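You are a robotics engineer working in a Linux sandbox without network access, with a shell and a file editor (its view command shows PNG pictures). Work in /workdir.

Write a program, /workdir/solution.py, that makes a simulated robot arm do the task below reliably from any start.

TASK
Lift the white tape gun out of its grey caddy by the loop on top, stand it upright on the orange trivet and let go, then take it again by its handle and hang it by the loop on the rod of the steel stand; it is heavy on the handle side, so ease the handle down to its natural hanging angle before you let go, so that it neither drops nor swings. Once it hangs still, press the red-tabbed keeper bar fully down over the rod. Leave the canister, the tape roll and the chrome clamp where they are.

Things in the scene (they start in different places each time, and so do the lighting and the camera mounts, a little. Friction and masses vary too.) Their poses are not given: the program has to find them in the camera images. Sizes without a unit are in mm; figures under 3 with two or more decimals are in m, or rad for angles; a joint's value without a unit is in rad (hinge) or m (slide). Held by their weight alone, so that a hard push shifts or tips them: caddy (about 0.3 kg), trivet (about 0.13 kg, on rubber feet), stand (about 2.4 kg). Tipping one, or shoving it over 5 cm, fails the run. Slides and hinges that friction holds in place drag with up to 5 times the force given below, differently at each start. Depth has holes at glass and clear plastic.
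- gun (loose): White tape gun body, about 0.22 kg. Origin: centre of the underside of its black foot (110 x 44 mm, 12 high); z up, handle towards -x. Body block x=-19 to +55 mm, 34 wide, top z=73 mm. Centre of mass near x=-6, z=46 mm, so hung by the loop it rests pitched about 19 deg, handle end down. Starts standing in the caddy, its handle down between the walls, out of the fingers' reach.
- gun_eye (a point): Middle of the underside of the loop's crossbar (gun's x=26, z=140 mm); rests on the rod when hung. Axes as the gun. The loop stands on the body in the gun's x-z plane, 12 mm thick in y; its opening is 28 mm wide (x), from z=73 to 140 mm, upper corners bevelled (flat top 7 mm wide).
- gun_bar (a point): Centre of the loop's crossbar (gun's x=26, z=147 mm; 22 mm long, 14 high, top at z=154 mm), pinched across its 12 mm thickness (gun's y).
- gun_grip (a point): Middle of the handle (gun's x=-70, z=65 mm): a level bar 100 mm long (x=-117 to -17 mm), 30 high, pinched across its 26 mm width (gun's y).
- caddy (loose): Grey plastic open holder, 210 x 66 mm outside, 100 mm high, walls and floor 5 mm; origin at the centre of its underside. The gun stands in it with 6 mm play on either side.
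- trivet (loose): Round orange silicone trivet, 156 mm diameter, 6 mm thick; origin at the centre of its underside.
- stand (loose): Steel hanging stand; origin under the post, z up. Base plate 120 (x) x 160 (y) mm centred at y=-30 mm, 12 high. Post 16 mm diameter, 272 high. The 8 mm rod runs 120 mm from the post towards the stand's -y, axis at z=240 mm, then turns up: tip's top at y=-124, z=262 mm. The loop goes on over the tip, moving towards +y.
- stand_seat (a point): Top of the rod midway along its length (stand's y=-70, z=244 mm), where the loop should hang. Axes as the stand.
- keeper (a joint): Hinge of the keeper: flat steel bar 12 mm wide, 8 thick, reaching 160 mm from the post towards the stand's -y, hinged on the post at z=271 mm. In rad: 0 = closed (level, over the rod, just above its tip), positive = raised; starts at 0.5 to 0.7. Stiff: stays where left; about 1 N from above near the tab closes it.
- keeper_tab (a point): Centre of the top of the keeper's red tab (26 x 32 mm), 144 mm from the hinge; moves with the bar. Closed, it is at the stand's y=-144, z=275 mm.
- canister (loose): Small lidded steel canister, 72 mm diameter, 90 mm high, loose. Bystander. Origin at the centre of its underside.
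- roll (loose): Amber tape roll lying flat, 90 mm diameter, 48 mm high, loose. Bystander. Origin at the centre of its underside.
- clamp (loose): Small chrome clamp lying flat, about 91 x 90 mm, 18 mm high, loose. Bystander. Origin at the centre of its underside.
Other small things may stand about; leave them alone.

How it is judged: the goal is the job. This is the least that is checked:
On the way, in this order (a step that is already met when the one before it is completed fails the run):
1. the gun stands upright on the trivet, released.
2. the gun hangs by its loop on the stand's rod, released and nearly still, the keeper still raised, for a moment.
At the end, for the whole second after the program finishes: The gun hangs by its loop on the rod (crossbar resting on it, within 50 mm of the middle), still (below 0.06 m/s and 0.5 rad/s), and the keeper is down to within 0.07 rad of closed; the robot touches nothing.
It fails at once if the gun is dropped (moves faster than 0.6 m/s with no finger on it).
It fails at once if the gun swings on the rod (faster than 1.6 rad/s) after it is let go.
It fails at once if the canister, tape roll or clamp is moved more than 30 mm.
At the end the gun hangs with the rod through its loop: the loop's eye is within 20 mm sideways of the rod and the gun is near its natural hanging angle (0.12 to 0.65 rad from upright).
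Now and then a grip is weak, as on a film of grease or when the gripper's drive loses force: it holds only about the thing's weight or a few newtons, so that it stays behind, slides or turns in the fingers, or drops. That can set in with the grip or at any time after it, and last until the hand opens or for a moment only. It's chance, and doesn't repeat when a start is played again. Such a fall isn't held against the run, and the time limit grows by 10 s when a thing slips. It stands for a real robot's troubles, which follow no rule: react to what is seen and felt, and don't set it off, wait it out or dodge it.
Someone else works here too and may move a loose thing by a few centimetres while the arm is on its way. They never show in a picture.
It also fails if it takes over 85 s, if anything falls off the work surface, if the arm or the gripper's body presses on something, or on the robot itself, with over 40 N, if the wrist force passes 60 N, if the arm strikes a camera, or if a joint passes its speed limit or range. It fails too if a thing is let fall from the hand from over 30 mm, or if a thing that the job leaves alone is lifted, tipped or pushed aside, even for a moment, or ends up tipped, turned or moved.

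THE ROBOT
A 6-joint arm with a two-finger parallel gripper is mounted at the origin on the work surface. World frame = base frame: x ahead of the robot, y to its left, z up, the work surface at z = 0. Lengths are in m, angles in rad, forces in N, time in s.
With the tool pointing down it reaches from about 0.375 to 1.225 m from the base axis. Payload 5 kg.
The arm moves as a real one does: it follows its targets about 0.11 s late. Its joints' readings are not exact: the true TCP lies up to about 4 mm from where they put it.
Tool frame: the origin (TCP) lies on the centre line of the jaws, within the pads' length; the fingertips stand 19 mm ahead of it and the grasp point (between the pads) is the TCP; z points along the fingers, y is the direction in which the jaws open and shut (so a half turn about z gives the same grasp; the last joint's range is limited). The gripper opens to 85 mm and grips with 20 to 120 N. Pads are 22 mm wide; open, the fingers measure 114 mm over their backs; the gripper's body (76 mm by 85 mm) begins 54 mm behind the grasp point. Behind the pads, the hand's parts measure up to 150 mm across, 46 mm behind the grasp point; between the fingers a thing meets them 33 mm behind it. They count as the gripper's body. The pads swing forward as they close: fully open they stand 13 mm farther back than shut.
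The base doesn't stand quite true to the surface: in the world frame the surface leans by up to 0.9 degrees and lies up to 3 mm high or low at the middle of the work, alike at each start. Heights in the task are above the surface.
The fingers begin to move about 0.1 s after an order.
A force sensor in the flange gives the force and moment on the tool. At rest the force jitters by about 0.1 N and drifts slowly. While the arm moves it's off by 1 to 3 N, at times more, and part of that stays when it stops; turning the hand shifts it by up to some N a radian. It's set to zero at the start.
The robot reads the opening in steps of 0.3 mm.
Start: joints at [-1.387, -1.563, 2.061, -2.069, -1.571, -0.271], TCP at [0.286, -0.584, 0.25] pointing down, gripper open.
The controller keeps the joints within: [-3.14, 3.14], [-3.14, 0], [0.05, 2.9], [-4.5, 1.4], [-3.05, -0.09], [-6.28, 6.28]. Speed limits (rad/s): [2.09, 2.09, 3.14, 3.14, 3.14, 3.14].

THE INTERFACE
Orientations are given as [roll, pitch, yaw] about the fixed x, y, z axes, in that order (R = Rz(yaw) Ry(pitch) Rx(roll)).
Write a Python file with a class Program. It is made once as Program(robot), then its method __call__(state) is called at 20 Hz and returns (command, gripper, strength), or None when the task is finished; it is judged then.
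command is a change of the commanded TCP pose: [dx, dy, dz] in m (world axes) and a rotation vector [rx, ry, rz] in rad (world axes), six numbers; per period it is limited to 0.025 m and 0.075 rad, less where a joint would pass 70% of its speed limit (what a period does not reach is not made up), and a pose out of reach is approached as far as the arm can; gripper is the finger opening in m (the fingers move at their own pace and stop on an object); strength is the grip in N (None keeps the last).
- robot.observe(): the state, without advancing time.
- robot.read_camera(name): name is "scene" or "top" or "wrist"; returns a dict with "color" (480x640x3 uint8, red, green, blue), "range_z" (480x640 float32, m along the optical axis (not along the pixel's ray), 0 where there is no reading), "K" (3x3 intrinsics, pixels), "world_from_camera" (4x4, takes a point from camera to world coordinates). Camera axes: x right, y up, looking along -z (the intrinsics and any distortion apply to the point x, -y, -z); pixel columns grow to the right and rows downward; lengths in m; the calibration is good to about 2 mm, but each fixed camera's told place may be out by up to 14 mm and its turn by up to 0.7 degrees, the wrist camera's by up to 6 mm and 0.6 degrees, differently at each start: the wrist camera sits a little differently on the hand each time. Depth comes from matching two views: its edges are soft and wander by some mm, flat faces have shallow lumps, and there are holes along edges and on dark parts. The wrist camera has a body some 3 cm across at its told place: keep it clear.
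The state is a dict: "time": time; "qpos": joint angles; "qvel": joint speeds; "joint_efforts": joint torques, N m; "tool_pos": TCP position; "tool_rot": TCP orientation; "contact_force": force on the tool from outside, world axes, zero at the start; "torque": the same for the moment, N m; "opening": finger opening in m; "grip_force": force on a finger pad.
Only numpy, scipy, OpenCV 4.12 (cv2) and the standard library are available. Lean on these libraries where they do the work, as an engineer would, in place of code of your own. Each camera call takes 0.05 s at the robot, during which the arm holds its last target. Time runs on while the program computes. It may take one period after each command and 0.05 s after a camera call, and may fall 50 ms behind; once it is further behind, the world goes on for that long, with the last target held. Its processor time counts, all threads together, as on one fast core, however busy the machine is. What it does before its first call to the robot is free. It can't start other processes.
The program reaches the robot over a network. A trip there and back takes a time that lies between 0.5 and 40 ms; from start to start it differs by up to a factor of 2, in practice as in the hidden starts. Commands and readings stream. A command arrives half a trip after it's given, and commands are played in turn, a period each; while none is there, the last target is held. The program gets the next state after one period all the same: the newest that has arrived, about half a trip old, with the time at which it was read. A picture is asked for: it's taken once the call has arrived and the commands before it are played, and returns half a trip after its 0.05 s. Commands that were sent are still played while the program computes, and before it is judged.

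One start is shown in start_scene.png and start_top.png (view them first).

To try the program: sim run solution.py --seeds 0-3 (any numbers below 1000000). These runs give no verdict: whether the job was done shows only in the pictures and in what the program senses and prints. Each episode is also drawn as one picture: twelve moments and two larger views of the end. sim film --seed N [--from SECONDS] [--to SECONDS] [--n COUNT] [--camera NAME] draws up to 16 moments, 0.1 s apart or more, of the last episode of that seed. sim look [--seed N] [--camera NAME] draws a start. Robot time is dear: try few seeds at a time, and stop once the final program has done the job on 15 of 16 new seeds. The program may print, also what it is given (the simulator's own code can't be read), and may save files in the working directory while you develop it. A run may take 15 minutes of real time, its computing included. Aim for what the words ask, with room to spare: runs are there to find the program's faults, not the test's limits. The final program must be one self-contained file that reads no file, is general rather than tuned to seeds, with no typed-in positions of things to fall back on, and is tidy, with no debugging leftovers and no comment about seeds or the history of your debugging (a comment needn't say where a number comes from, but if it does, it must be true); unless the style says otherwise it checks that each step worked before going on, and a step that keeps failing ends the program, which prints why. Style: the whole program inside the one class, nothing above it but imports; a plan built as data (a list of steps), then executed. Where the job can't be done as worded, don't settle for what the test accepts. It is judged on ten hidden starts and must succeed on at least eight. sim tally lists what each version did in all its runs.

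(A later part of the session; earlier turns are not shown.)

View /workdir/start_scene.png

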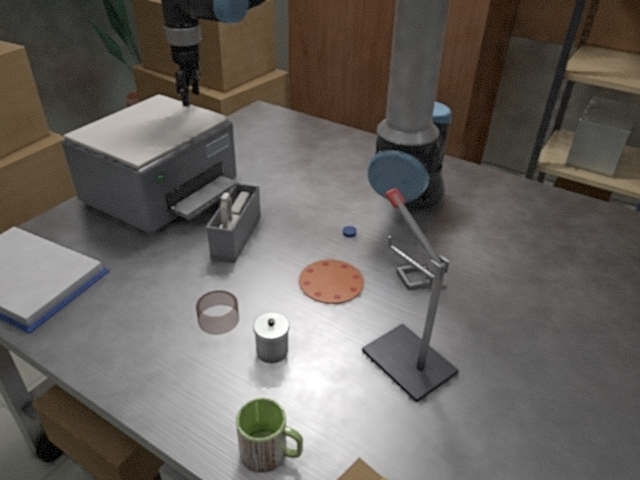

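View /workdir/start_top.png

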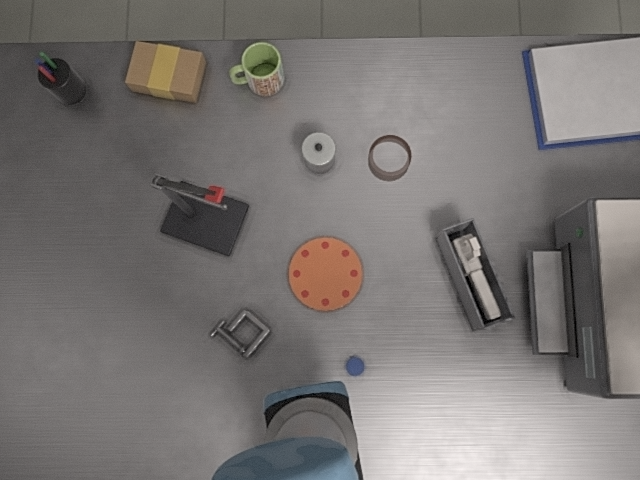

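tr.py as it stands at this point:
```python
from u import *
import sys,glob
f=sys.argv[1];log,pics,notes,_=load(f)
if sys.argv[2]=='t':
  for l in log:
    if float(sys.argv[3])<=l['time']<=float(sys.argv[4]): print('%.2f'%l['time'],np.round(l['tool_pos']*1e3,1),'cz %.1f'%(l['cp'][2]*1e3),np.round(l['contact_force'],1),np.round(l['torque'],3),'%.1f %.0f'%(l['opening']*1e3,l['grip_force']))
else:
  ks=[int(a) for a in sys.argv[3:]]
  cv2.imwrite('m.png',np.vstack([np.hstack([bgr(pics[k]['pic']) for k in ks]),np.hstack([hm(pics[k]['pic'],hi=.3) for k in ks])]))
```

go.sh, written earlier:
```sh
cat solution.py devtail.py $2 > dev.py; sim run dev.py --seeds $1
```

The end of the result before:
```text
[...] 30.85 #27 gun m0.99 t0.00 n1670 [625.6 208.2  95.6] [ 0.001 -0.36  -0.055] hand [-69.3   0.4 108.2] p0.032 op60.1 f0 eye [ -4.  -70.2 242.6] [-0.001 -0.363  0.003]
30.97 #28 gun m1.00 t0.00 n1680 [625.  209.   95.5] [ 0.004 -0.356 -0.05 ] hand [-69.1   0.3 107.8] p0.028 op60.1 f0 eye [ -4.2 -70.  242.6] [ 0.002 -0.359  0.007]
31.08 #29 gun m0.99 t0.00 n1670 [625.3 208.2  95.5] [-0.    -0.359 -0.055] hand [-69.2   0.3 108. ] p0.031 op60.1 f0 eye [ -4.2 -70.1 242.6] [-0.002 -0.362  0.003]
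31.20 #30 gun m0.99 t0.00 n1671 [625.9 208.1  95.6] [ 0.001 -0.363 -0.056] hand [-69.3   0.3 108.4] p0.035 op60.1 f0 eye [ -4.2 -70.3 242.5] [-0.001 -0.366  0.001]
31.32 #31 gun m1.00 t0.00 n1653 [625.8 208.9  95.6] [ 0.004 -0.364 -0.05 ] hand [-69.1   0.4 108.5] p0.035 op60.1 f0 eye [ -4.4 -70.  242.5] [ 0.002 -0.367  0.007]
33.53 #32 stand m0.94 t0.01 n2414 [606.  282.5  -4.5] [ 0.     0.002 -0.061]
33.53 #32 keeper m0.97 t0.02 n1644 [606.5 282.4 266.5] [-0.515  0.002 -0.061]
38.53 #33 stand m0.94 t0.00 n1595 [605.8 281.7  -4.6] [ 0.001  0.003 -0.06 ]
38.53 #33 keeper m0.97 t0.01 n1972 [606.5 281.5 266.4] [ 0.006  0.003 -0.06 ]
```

```bash
cd /workdir; python3 tr.py 321720 t 26.5 29 | cut -c1-110;  python3 tr.py 321720 t 35 37.4| cut -c1-110; sh go.sh 3-8 | grep -v ": done"; for f in $(ls -t data/run*.txt | head -6); do echo $f; grep -E " f[1-9]" $f | sed -E 's/.*(hand.*f[0-9]+) eye.*/\1/' | awk '{printf "%s | ", $0}' | sed 's/hand//g; s/  */ /g'; echo; done
```

```text
26.53 [535.5 213.3 141.9] cz 141.3 [-4.9 -0.4 -2.2] [0.048 0.924 0.069] 25.0 98
26.58 [535.5 213.4 141.7] cz 141.0 [-5.1 -1.  -2.4] [0.043 0.928 0.064] 25.0 98
26.63 [535.5 213.4 141.4] cz 140.8 [-4.8 -0.8 -2.1] [0.041 0.92  0.075] 25.0 98
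26.68 [535.5 213.4 141.2] cz 140.5 [-5.1 -0.9 -2. ] [0.043 0.926 0.062] 25.0 98
26.73 [535.5 213.3 140.9] cz 140.3 [-4.9 -0.9 -2.2] [0.044 0.927 0.063] 25.0 98
26.78 [535.5 213.4 140.7] cz 140.0 [-4.8 -1.1 -2. ] [0.056 0.928 0.07 ] 25.0 98
26.83 [535.5 213.3 140.5] cz 139.8 [-4.6 -0.8 -2.1] [0.049 0.927 0.07 ] 25.0 98
26.88 [535.5 213.3 140.2] cz 139.5 [-4.9 -1.2 -2. ] [0.053 0.927 0.067] 25.0 98
26.93 [535.5 213.3 139.9] cz 139.3 [-5.1 -0.7 -2.3] [0.047 0.927 0.074] 25.0 98
26.98 [535.5 213.3 139.7] cz 139.0 [-5.2 -0.5 -2.3] [0.047 0.921 0.068] 25.0 98
27.03 [535.5 213.3 139.4] cz 138.8 [-5.3 -0.6 -2.2] [0.046 0.926 0.069] 25.0 98
27.08 [535.5 213.3 139.2] cz 138.5 [-4.9 -0.4 -2.4] [0.041 0.927 0.062] 25.0 98
27.13 [535.5 213.3 138.9] cz 138.3 [-4.8 -0.7 -2.3] [0.048 0.931 0.071] 25.0 98
27.18 [535.5 213.3 138.7] cz 138.0 [-4.8 -0.4 -2.1] [0.041 0.93  0.076] 25.0 98
27.23 [535.5 213.3 138.4] cz 137.8 [-4.9 -0.9 -2.1] [0.044 0.932 0.064] 25.0 98
27.28 [535.5 213.4 138.2] cz 137.5 [-4.7 -0.3 -2.5] [0.045 0.927 0.068] 25.0 98
27.33 [535.5 213.4 137.9] cz 137.3 [-5.1 -0.7 -2.1] [0.049 0.926 0.073] 25.0 98
27.38 [535.5 213.3 137.7] cz 137.0 [-5.1 -0.2 -2.6] [0.047 0.925 0.067] 25.0 98
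27.43 [535.5 213.3 137.4] cz 136.8 [-5.3 -0.7 -1.8] [0.049 0.925 0.065] 25.0 98
27.48 [535.5 213.4 137.2] cz 136.5 [-5.  -0.9 -2. ] [0.053 0.926 0.065] 25.0 98
27.53 [535.5 213.3 136.9] cz 136.3 [-5.  -1.1 -2.3] [0.042 0.93  0.063] 25.0 98
27.58 [535.5 213.4 136.7] cz 136.0 [-4.9 -0.7 -2.6] [0.05  0.927 0.064] 25.0 98
27.63 [535.5 213.3 136.4] cz 135.8 [-5.  -0.9 -2.5] [0.048 0.923 0.063] 25.0 98
27.68 [535.5 213.3 136.2] cz 135.5 [-4.5 -0.4 -2. ] [0.047 0.93  0.062] 25.0 98
27.73 [535.5 213.3 135.9] cz 135.3 [-4.8 -0.1 -2.1] [0.046 0.922 0.063] 25.0 98
27.78 [535.5 213.3 135.7] cz 135.0 [-4.6 -0.6 -1.8] [0.041 0.929 0.063] 25.0 98
27.83 [535.5 213.3 135.4] cz 134.8 [-4.9 -0.6 -2. ] [0.05  0.924 0.061] 25.0 98
27.88 [535.5 213.3 135.2] cz 134.5 [-5.  -0.8 -2. ] [0.056 0.929 0.072] 25.0 98
27.93 [535.5 213.3 134.9] cz 134.3 [-5.  -0.2 -2.5] [0.046 0.935 0.061] 25.0 98
27.98 [535.5 213.3 134.7] cz 134.0 [-4.4 -0.3 -2.3] [0.046 0.921 0.063] 25.0 98
28.03 [535.5 213.3 134.5] cz 133.8 [-4.6 -0.6 -1.6] [0.041 0.831 0.056] 25.0 98
28.08 [535.6 213.3 134.3] cz 133.5 [-4.8 -0.2 -0.1] [0.021 0.659 0.062] 25.0 98
28.13 [535.7 213.4 134.1] cz 134.5 [-5.1 -0.6  0.8] [0.002 0.507 0.051] 25.0 98
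28.18 [535.8 213.4 134. ] cz 134.5 [-5.2 -0.5  2.1] [0.004 0.366 0.054] 25.0 98
28.23 [535.8 213.4 134.1] cz 134.5 [-5.5 -0.3  0.8] [0.024 0.635 0.065] 25.0 98
28.28 [535.7 213.4 134.2] cz 134.5 [-6.  -0.6 -0.5] [0.043 0.837 0.065] 25.0 98
28.33 [535.6 213.4 134.3] cz 134.5 [-5.6 -0.4 -1. ] [0.044 0.861 0.073] 25.0 98
28.38 [535.6 213.4 134.4] cz 134.5 [-5.  -0.2 -1.5] [0.045 0.878 0.073] 25.0 98
28.43 [535.5 213.4 134.4] cz 134.5 [-5.1 -0.3 -1.6] [0.045 0.88  0.073] 25.0 98
28.48 [535.5 213.4 134.4] cz 134.5 [-5.1 -0.2 -1.2] [0.051 0.874 0.079] 25.0 98
28.53 [535.5 213.4 134.4] cz 134.5 [-4.9 -0.4 -1.5] [0.05  0.865 0.077] 25.0 98
28.58 [535.5 213.4 134.4] cz 134.5 [-4.8 -0.5 -1.4] [0.055 0.87  0.076] 25.0 98
28.63 [535.5 213.4 134.4] cz 134.5 [-4.1 -0.3 -0.4] [0.036 0.64  0.063] 28.6 0
28.68 [535.6 213.4 134.5] cz 134.5 [-4.2 -0.7 -0.5] [0.03  0.643 0.062] 35.6 0
28.73 [535.7 213.4 134.5] cz 134.5 [-4.1 -0.6 -0.1] [0.022 0.651 0.061] 43.2 0
28.78 [535.7 213.4 134.5] cz 134.5 [-4.3 -0.6 -0.3] [0.027 0.648 0.064] 50.6 0
28.83 [535.7 213.4 134.5] cz 134.5 [-4.3 -0.6 -0.2] [0.03  0.651 0.067] 57.9 0
28.88 [535.7 213.4 134.5] cz 134.5 [-4.7 -0.4 -0.2] [0.033 0.642 0.061] 59.8 0
28.93 [535.7 213.4 134.5] cz 134.5 [-4.5 -0.6 -0.5] [0.037 0.652 0.063] 60.1 0
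28.98 [535.7 213.4 134.5] cz 134.5 [-4.6 -0.3 -0.1] [0.033 0.648 0.06 ] 60.1 0
35.02 [599.5 159.8 360.4] cz 349.4 [-5.4 -0.8  2.4] [-0.233  0.023  0.075] 0.0 1
35.07 [599.4 158.3 357.3] cz 346.2 [-5.  -1.2  2.4] [-0.267 -0.012  0.062] 0.0 1
35.12 [599.3 156.9 354.2] cz 342.9 [-4.8 -1.1  2.8] [-0.285 -0.042  0.07 ] 0.0 1
35.17 [599.3 155.5 351. ] cz 339.7 [-4.5 -0.9  2.6] [-0.318 -0.077  0.07 ] 0.0 1
35.22 [599.2 154.1 347.8] cz 336.4 [-3.3 -2.4  3.6] [-0.365 -0.107  0.07 ] 0.0 1
35.27 [599.1 152.8 344.6] cz 333.1 [-3.6 -2.2  3.7] [-0.386 -0.127  0.067] 0.0 1
35.32 [599.  151.6 341.3] cz 329.7 [-3.6 -1.6  3.3] [-0.391 -0.165  0.07 ] 0.0 1
35.37 [599.  150.4 338.1] cz 326.4 [-4.5 -1.2  3.2] [-0.408 -0.191  0.062] 0.0 1
35.42 [598.9 149.3 334.8] cz 323.0 [-5.  -0.9  3.2] [-0.389 -0.192  0.072] 0.0 1
35.47 [598.8 148.3 331.4] cz 319.6 [-4.5 -0.9  2.8] [-0.426 -0.236  0.076] 0.0 1
35.52 [598.8 147.3 328.1] cz 316.2 [-4.3 -1.1  3.2] [-0.391 -0.233  0.072] 0.0 1
35.57 [598.7 146.4 324.7] cz 312.8 [-4.3 -1.4  2.2] [-0.43  -0.253  0.069] 0.0 1
35.62 [598.7 145.6 321.3] cz 309.3 [-3.1 -1.1  2.2] [-0.449 -0.306  0.065] 0.0 1
35.67 [598.6 144.9 317.9] cz 305.9 [-3.1 -1.7  2.9] [-0.468 -0.347  0.069] 0.0 1
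35.72 [598.6 144.2 314.5] cz 302.5 [-3.  -2.   2.2] [-0.433 -0.351  0.07 ] 0.0 1
35.77 [598.5 143.6 311.1] cz 299.6 [-2.8 -1.9  2.3] [-0.446 -0.436  0.065] 0.0 1
35.82 [598.5 143.1 307.7] cz 297.5 [-2.5 -2.   3.2] [-0.398 -0.474  0.077] 0.0 1
35.87 [598.5 142.7 304.4] cz 296.2 [-2.1 -0.9  2.5] [-0.342 -0.515  0.079] 0.0 1
35.92 [598.4 142.4 301.5] cz 295.6 [-2.2 -0.7  1.9] [-0.255 -0.585  0.077] 0.0 1
35.97 [598.4 142.2 299.1] cz 295.5 [-2.6 -0.7  1.9] [-0.109 -0.625  0.077] 0.0 1
36.02 [598.3 142.  297.5] cz 295.5 [-2.2  0.   2.4] [ 0.004 -0.647  0.085] -0.0 1
36.07 [598.3 141.9 296.5] cz 295.5 [-3.4  0.1  2.4] [ 0.077 -0.637  0.082] -0.0 1
36.12 [598.3 141.9 296.1] cz 295.5 [-2.9  0.6  2.5] [ 0.103 -0.57   0.082] -0.0 1
36.17 [598.3 141.9 295.9] cz 295.5 [-3.1  0.3  2.2] [ 0.116 -0.51   0.083] -0.0 1
36.22 [598.4 141.9 295.8] cz 295.5 [-3.   0.3  2.2] [ 0.12  -0.482  0.081] -0.0 1
36.27 [598.4 141.9 295.8] cz 295.5 [-3.4  0.1  2.6] [ 0.109 -0.46   0.083] -0.0 1
36.32 [598.4 141.9 295.8] cz 295.5 [-3.3  0.4  2.4] [ 0.107 -0.454  0.084] -0.0 1
36.37 [598.4 141.9 295.8] cz 295.2 [-3.1  0.6  2.2] [ 0.104 -0.449  0.085] -0.0 1
36.42 [598.4 141.9 295.8] cz 295.0 [-3.4  0.   2.9] [ 0.102 -0.443  0.083] -0.0 1
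36.47 [598.4 141.9 295.7] cz 294.7 [-3.5  0.2  2.5] [ 0.097 -0.408  0.081] -0.0 1
36.52 [598.4 141.9 295.6] cz 294.5 [-3.5  0.   2.2] [ 0.068 -0.416  0.076] -0.0 1
36.57 [598.4 141.9 295.4] cz 294.2 [-3.1 -0.3  2.8] [ 0.03  -0.428  0.076] -0.0 1
36.62 [598.4 141.9 295.1] cz 294.0 [-3.5 -0.2  2.5] [ 0.    -0.437  0.08 ] -0.0 1
36.67 [598.4 141.9 294.9] cz 293.7 [-2.9 -0.8  2.7] [-0.024 -0.438  0.072] -0.0 1
36.72 [598.4 141.9 294.6] cz 293.5 [-3.1 -0.4  2.5] [-0.056 -0.441  0.073] -0.0 1
36.77 [598.4 141.9 294.4] cz 293.2 [-3.3 -0.5  2.6] [-0.088 -0.438  0.075] -0.0 1
36.82 [598.4 141.9 294.1] cz 293.0 [-2.9 -0.5  2.5] [-0.119 -0.443  0.075] 0.0 1
36.87 [598.4 141.9 293.9] cz 292.7 [-2.6 -0.8  1.9] [-0.143 -0.435  0.075] 0.0 1
36.92 [598.4 141.8 293.7] cz 292.5 [-2.9 -0.9  2.6] [-0.175 -0.435  0.074] 0.0 1
36.97 [598.4 141.8 293.4] cz 292.2 [-3.1 -0.6  2.7] [-0.201 -0.439  0.073] 0.0 1
37.02 [598.4 141.8 293.2] cz 292.0 [-2.9 -1.1  2.7] [-0.222 -0.44   0.07 ] 0.0 1
37.07 [598.4 141.8 292.9] cz 291.7 [-2.7 -0.7  2.4] [-0.257 -0.442  0.078] 0.0 1
37.12 [598.4 141.8 292.7] cz 291.5 [-4.4 -0.8  6.4] [-0.29   0.072  0.069] 0.0 3
37.17 [598.5 141.8 292.6] cz 292.5 [-6.2 -1.   9.1] [-0.314  0.56   0.067] 0.0 4
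37.22 [598.5 141.8 292.6] cz 292.6 [-7.7 -1.1 11.4] [-0.343  0.987  0.064] 0.0 6
37.27 [598.5 141.8 292.6] cz 293.3 [-6.1 -1.5  6.9] [-0.333  0.573  0.06 ] 0.0 3
37.32 [598.4 141.8 292.8] cz 294.8 [-3.9 -1.1  3.3] [-0.271 -0.146  0.072] 0.0 1
37.37 [598.3 141.8 292.9] cz 297.3 [-4.3  0.1  0.6] [ 0.012 -0.024  0.067] 0.0 0
seed 3: ran (40.41 s, 0.53 s of it while the program computed)
  peaks (forces smoothed over 0.04 s; joint_speed as a share of its limit): {'wrist_N': 8.63, 'joint_speed': 0.54}; upsets: ['trivet was moved 25 mm at 4.1 s']
  printed:
    /workdir/data/run_333820.pkl max q3 2.58
seed 4: ran (39.39 s, 0.53 s of it while the program computed)
  peaks (forces smoothed over 0.04 s; joint_speed as a share of its limit): {'wrist_N': 8.76, 'joint_speed': 0.52}
  printed:
    /workdir/data/run_306014.pkl max q3 2.54
seed 5: ran (39.13 s, 0.43 s of it while the program computed)
  peaks (forces smoothed over 0.04 s; joint_speed as a share of its limit): {'wrist_N': 28.32, 'joint_speed': 0.54}
  printed:
    /workdir/data/run_317453.pkl max q3 2.65
seed 6: ran (40.68 s, 0.52 s of it while the program computed)
  peaks (forces smoothed over 0.04 s; joint_speed as a share of its limit): {'wrist_N': 9.23, 'joint_speed': 0.54}
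  printed:
    /workdir/data/run_341058.pkl max q3 2.56
seed 7: ran (40.28 s, 0.36 s of it while the program computed)
  peaks (forces smoothed over 0.04 s; joint_speed as a share of its limit): {'wrist_N': 9.72, 'joint_speed': 0.55}
  printed:
    /workdir/data/run_298141.pkl max q3 2.55
seed 8: ran (40.39 s, 0.39 s of it while the program computed)
  peaks (forces smoothed over 0.04 s; joint_speed as a share of its limit): {'wrist_N': 9.33, 'joint_speed': 0.58}; upsets: ['trivet was moved 16 mm at 9.4 s']
  printed:
    /workdir/data/run_339240.pkl max q3 2.62
seed 3 drawn, picture: /workdir/pics/film_28_3.png
seed 4 drawn, picture: /workdir/pics/film_28_4.png
seed 5 drawn, picture: /workdir/pics/film_28_5.png
seed 6 drawn, picture: /workdir/pics/film_28_6.png
seed 7 drawn, picture: /workdir/pics/film_28_7.png
seed 8 drawn, picture: /workdir/pics/film_28_8.png
6 run
data/run_298141.txt
 [ 25.9 0. 147.1] p0.002 op10.3 f98 | [ 26. 0. 147.1] p0.005 op10.3 f98 | [ 26. 0. 147.1] p0.004 op10.3 f98 | [ 26. 0. 147.1] p0.005 op10.3 f98 | [ 26.1 0. 147.1] p0.004 op10.3 f98 | [-70.1 0. 65.2] p0.004 op24.8 f98 | [-70.1 0. 65.3] p0.001 op24.8 f98 | [-70.1 0. 65.3] p0.003 op24.8 f98 | [-70. 0. 65.2] p0.003 op24.8 f98 | [-70.1 0. 65.3] p-0.001 op24.8 f98 | [-70.1 0. 65.3] p0.000 op24.8 f98 | 
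data/run_339240.txt
 [ 26.2 0.1 147.2] p0.000 op10.3 f98 | [ 26.1 0.1 147.2] p0.003 op10.3 f97 | [ 26. 0.1 147.1] p0.003 op10.3 f98 | [ 26.1 0.1 147.1] p0.002 op10.3 f98 | [ 26.2 0.1 147.1] p0.002 op10.3 f98 | [-70. 0. 65.2] p0.004 op24.8 f98 | [-70. 0. 65.2] p0.002 op24.8 f98 | [-70. 0. 65.3] p0.002 op24.8 f98 | [-69.9 0. 65.2] p0.001 op24.8 f98 | [-70. 0. 65.3] p0.001 op24.8 f98 | [-69.9 0. 65.2] p0.000 op24.8 f98 | 
data/run_341058.txt
 [ 26.1 0.1 147.1] p0.002 op10.3 f98 | [ 25.9 0.1 147.2] p0.004 op10.3 f98 | [ 25.9 0.1 147.2] p0.004 op10.3 f98 | [ 26. 0.1 147.2] p0.003 op10.3 f98 | [ 26. 0.1 147.1] p0.004 op10.3 f98 | [-70. 0. 65.3] p0.002 op24.8 f98 | [-70. 0. 65.3] p0.002 op24.8 f98 | [-70.1 0. 65.3] p0.002 op24.8 f98 | [-69.9 0. 65.3] p0.001 op24.8 f98 | [-70. 0. 65.3] p0.001 op24.8 f98 | [-70. 0. 65.3] p0.001 op24.8 f98 | 
data/run_333820.txt
 [ 26. 0.1 147.2] p0.000 op10.3 f98 | [ 25.9 0.1 147.2] p0.004 op10.3 f98 | [ 26. 0.1 147.2] p0.004 op10.3 f98 | [ 26.1 0.1 147.1] p0.004 op10.3 f98 | [ 26.1 0.1 147.2] p0.003 op10.3 f98 | [-70.2 0. 65.3] p0.002 op24.8 f98 | [-70.2 0. 65.3] p0.004 op24.8 f98 | [-70.2 0. 65.3] p0.001 op24.8 f98 | [-70.1 0. 65.3] p0.002 op24.8 f98 | [-70.2 0. 65.3] p0.002 op24.8 f98 | [-70.1 0. 65.2] p0.002 op24.8 f98 | 
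data/run_317453.txt
 [ 26.2 0. 146.9] p0.005 op10.6 f98 | [ 26.1 0. 147. ] p0.006 op10.6 f97 | [ 26.2 0. 147.1] p0.005 op10.6 f97 | [ 26.3 0. 147. ] p0.006 op10.6 f97 | [ 26.3 0. 147. ] p0.006 op10.6 f97 | [-70. 0. 65.2] p0.004 op25.0 f98 | [-70. 0. 65.2] p0.000 op25.0 f98 | [-70. 0. 65.2] p0.003 op25.0 f98 | [-69.9 0. 65.2] p0.002 op25.0 f98 | [-70. 0. 65.2] p0.001 op25.0 f98 | [-69.9 0. 65.2] p0.001 op25.0 f98 | 
data/run_306014.txt
 [ 26.1 0. 147.1] p0.002 op10.6 f97 | [ 26.1 0. 147.1] p0.004 op10.6 f97 | [ 26. 0. 147.2] p0.003 op10.6 f97 | [ 26.2 0. 147.2] p0.003 op10.6 f97 | [ 26.1 0. 147.1] p0.002 op10.6 f97 | [-70.1 0. 65.2] p0.004 op25.0 f97 | [-70. 0. 65.3] p0.002 op25.0 f98 | [-70.1 0. 65.3] p0.002 op25.0 f98 | [-70. 0. 65.3] p0.001 op25.0 f98 | [-70.1 0. 65.3] p0.001 op25.0 f98 | [-70. 0. 65.3] p0.000 op25.0 f98 |
```

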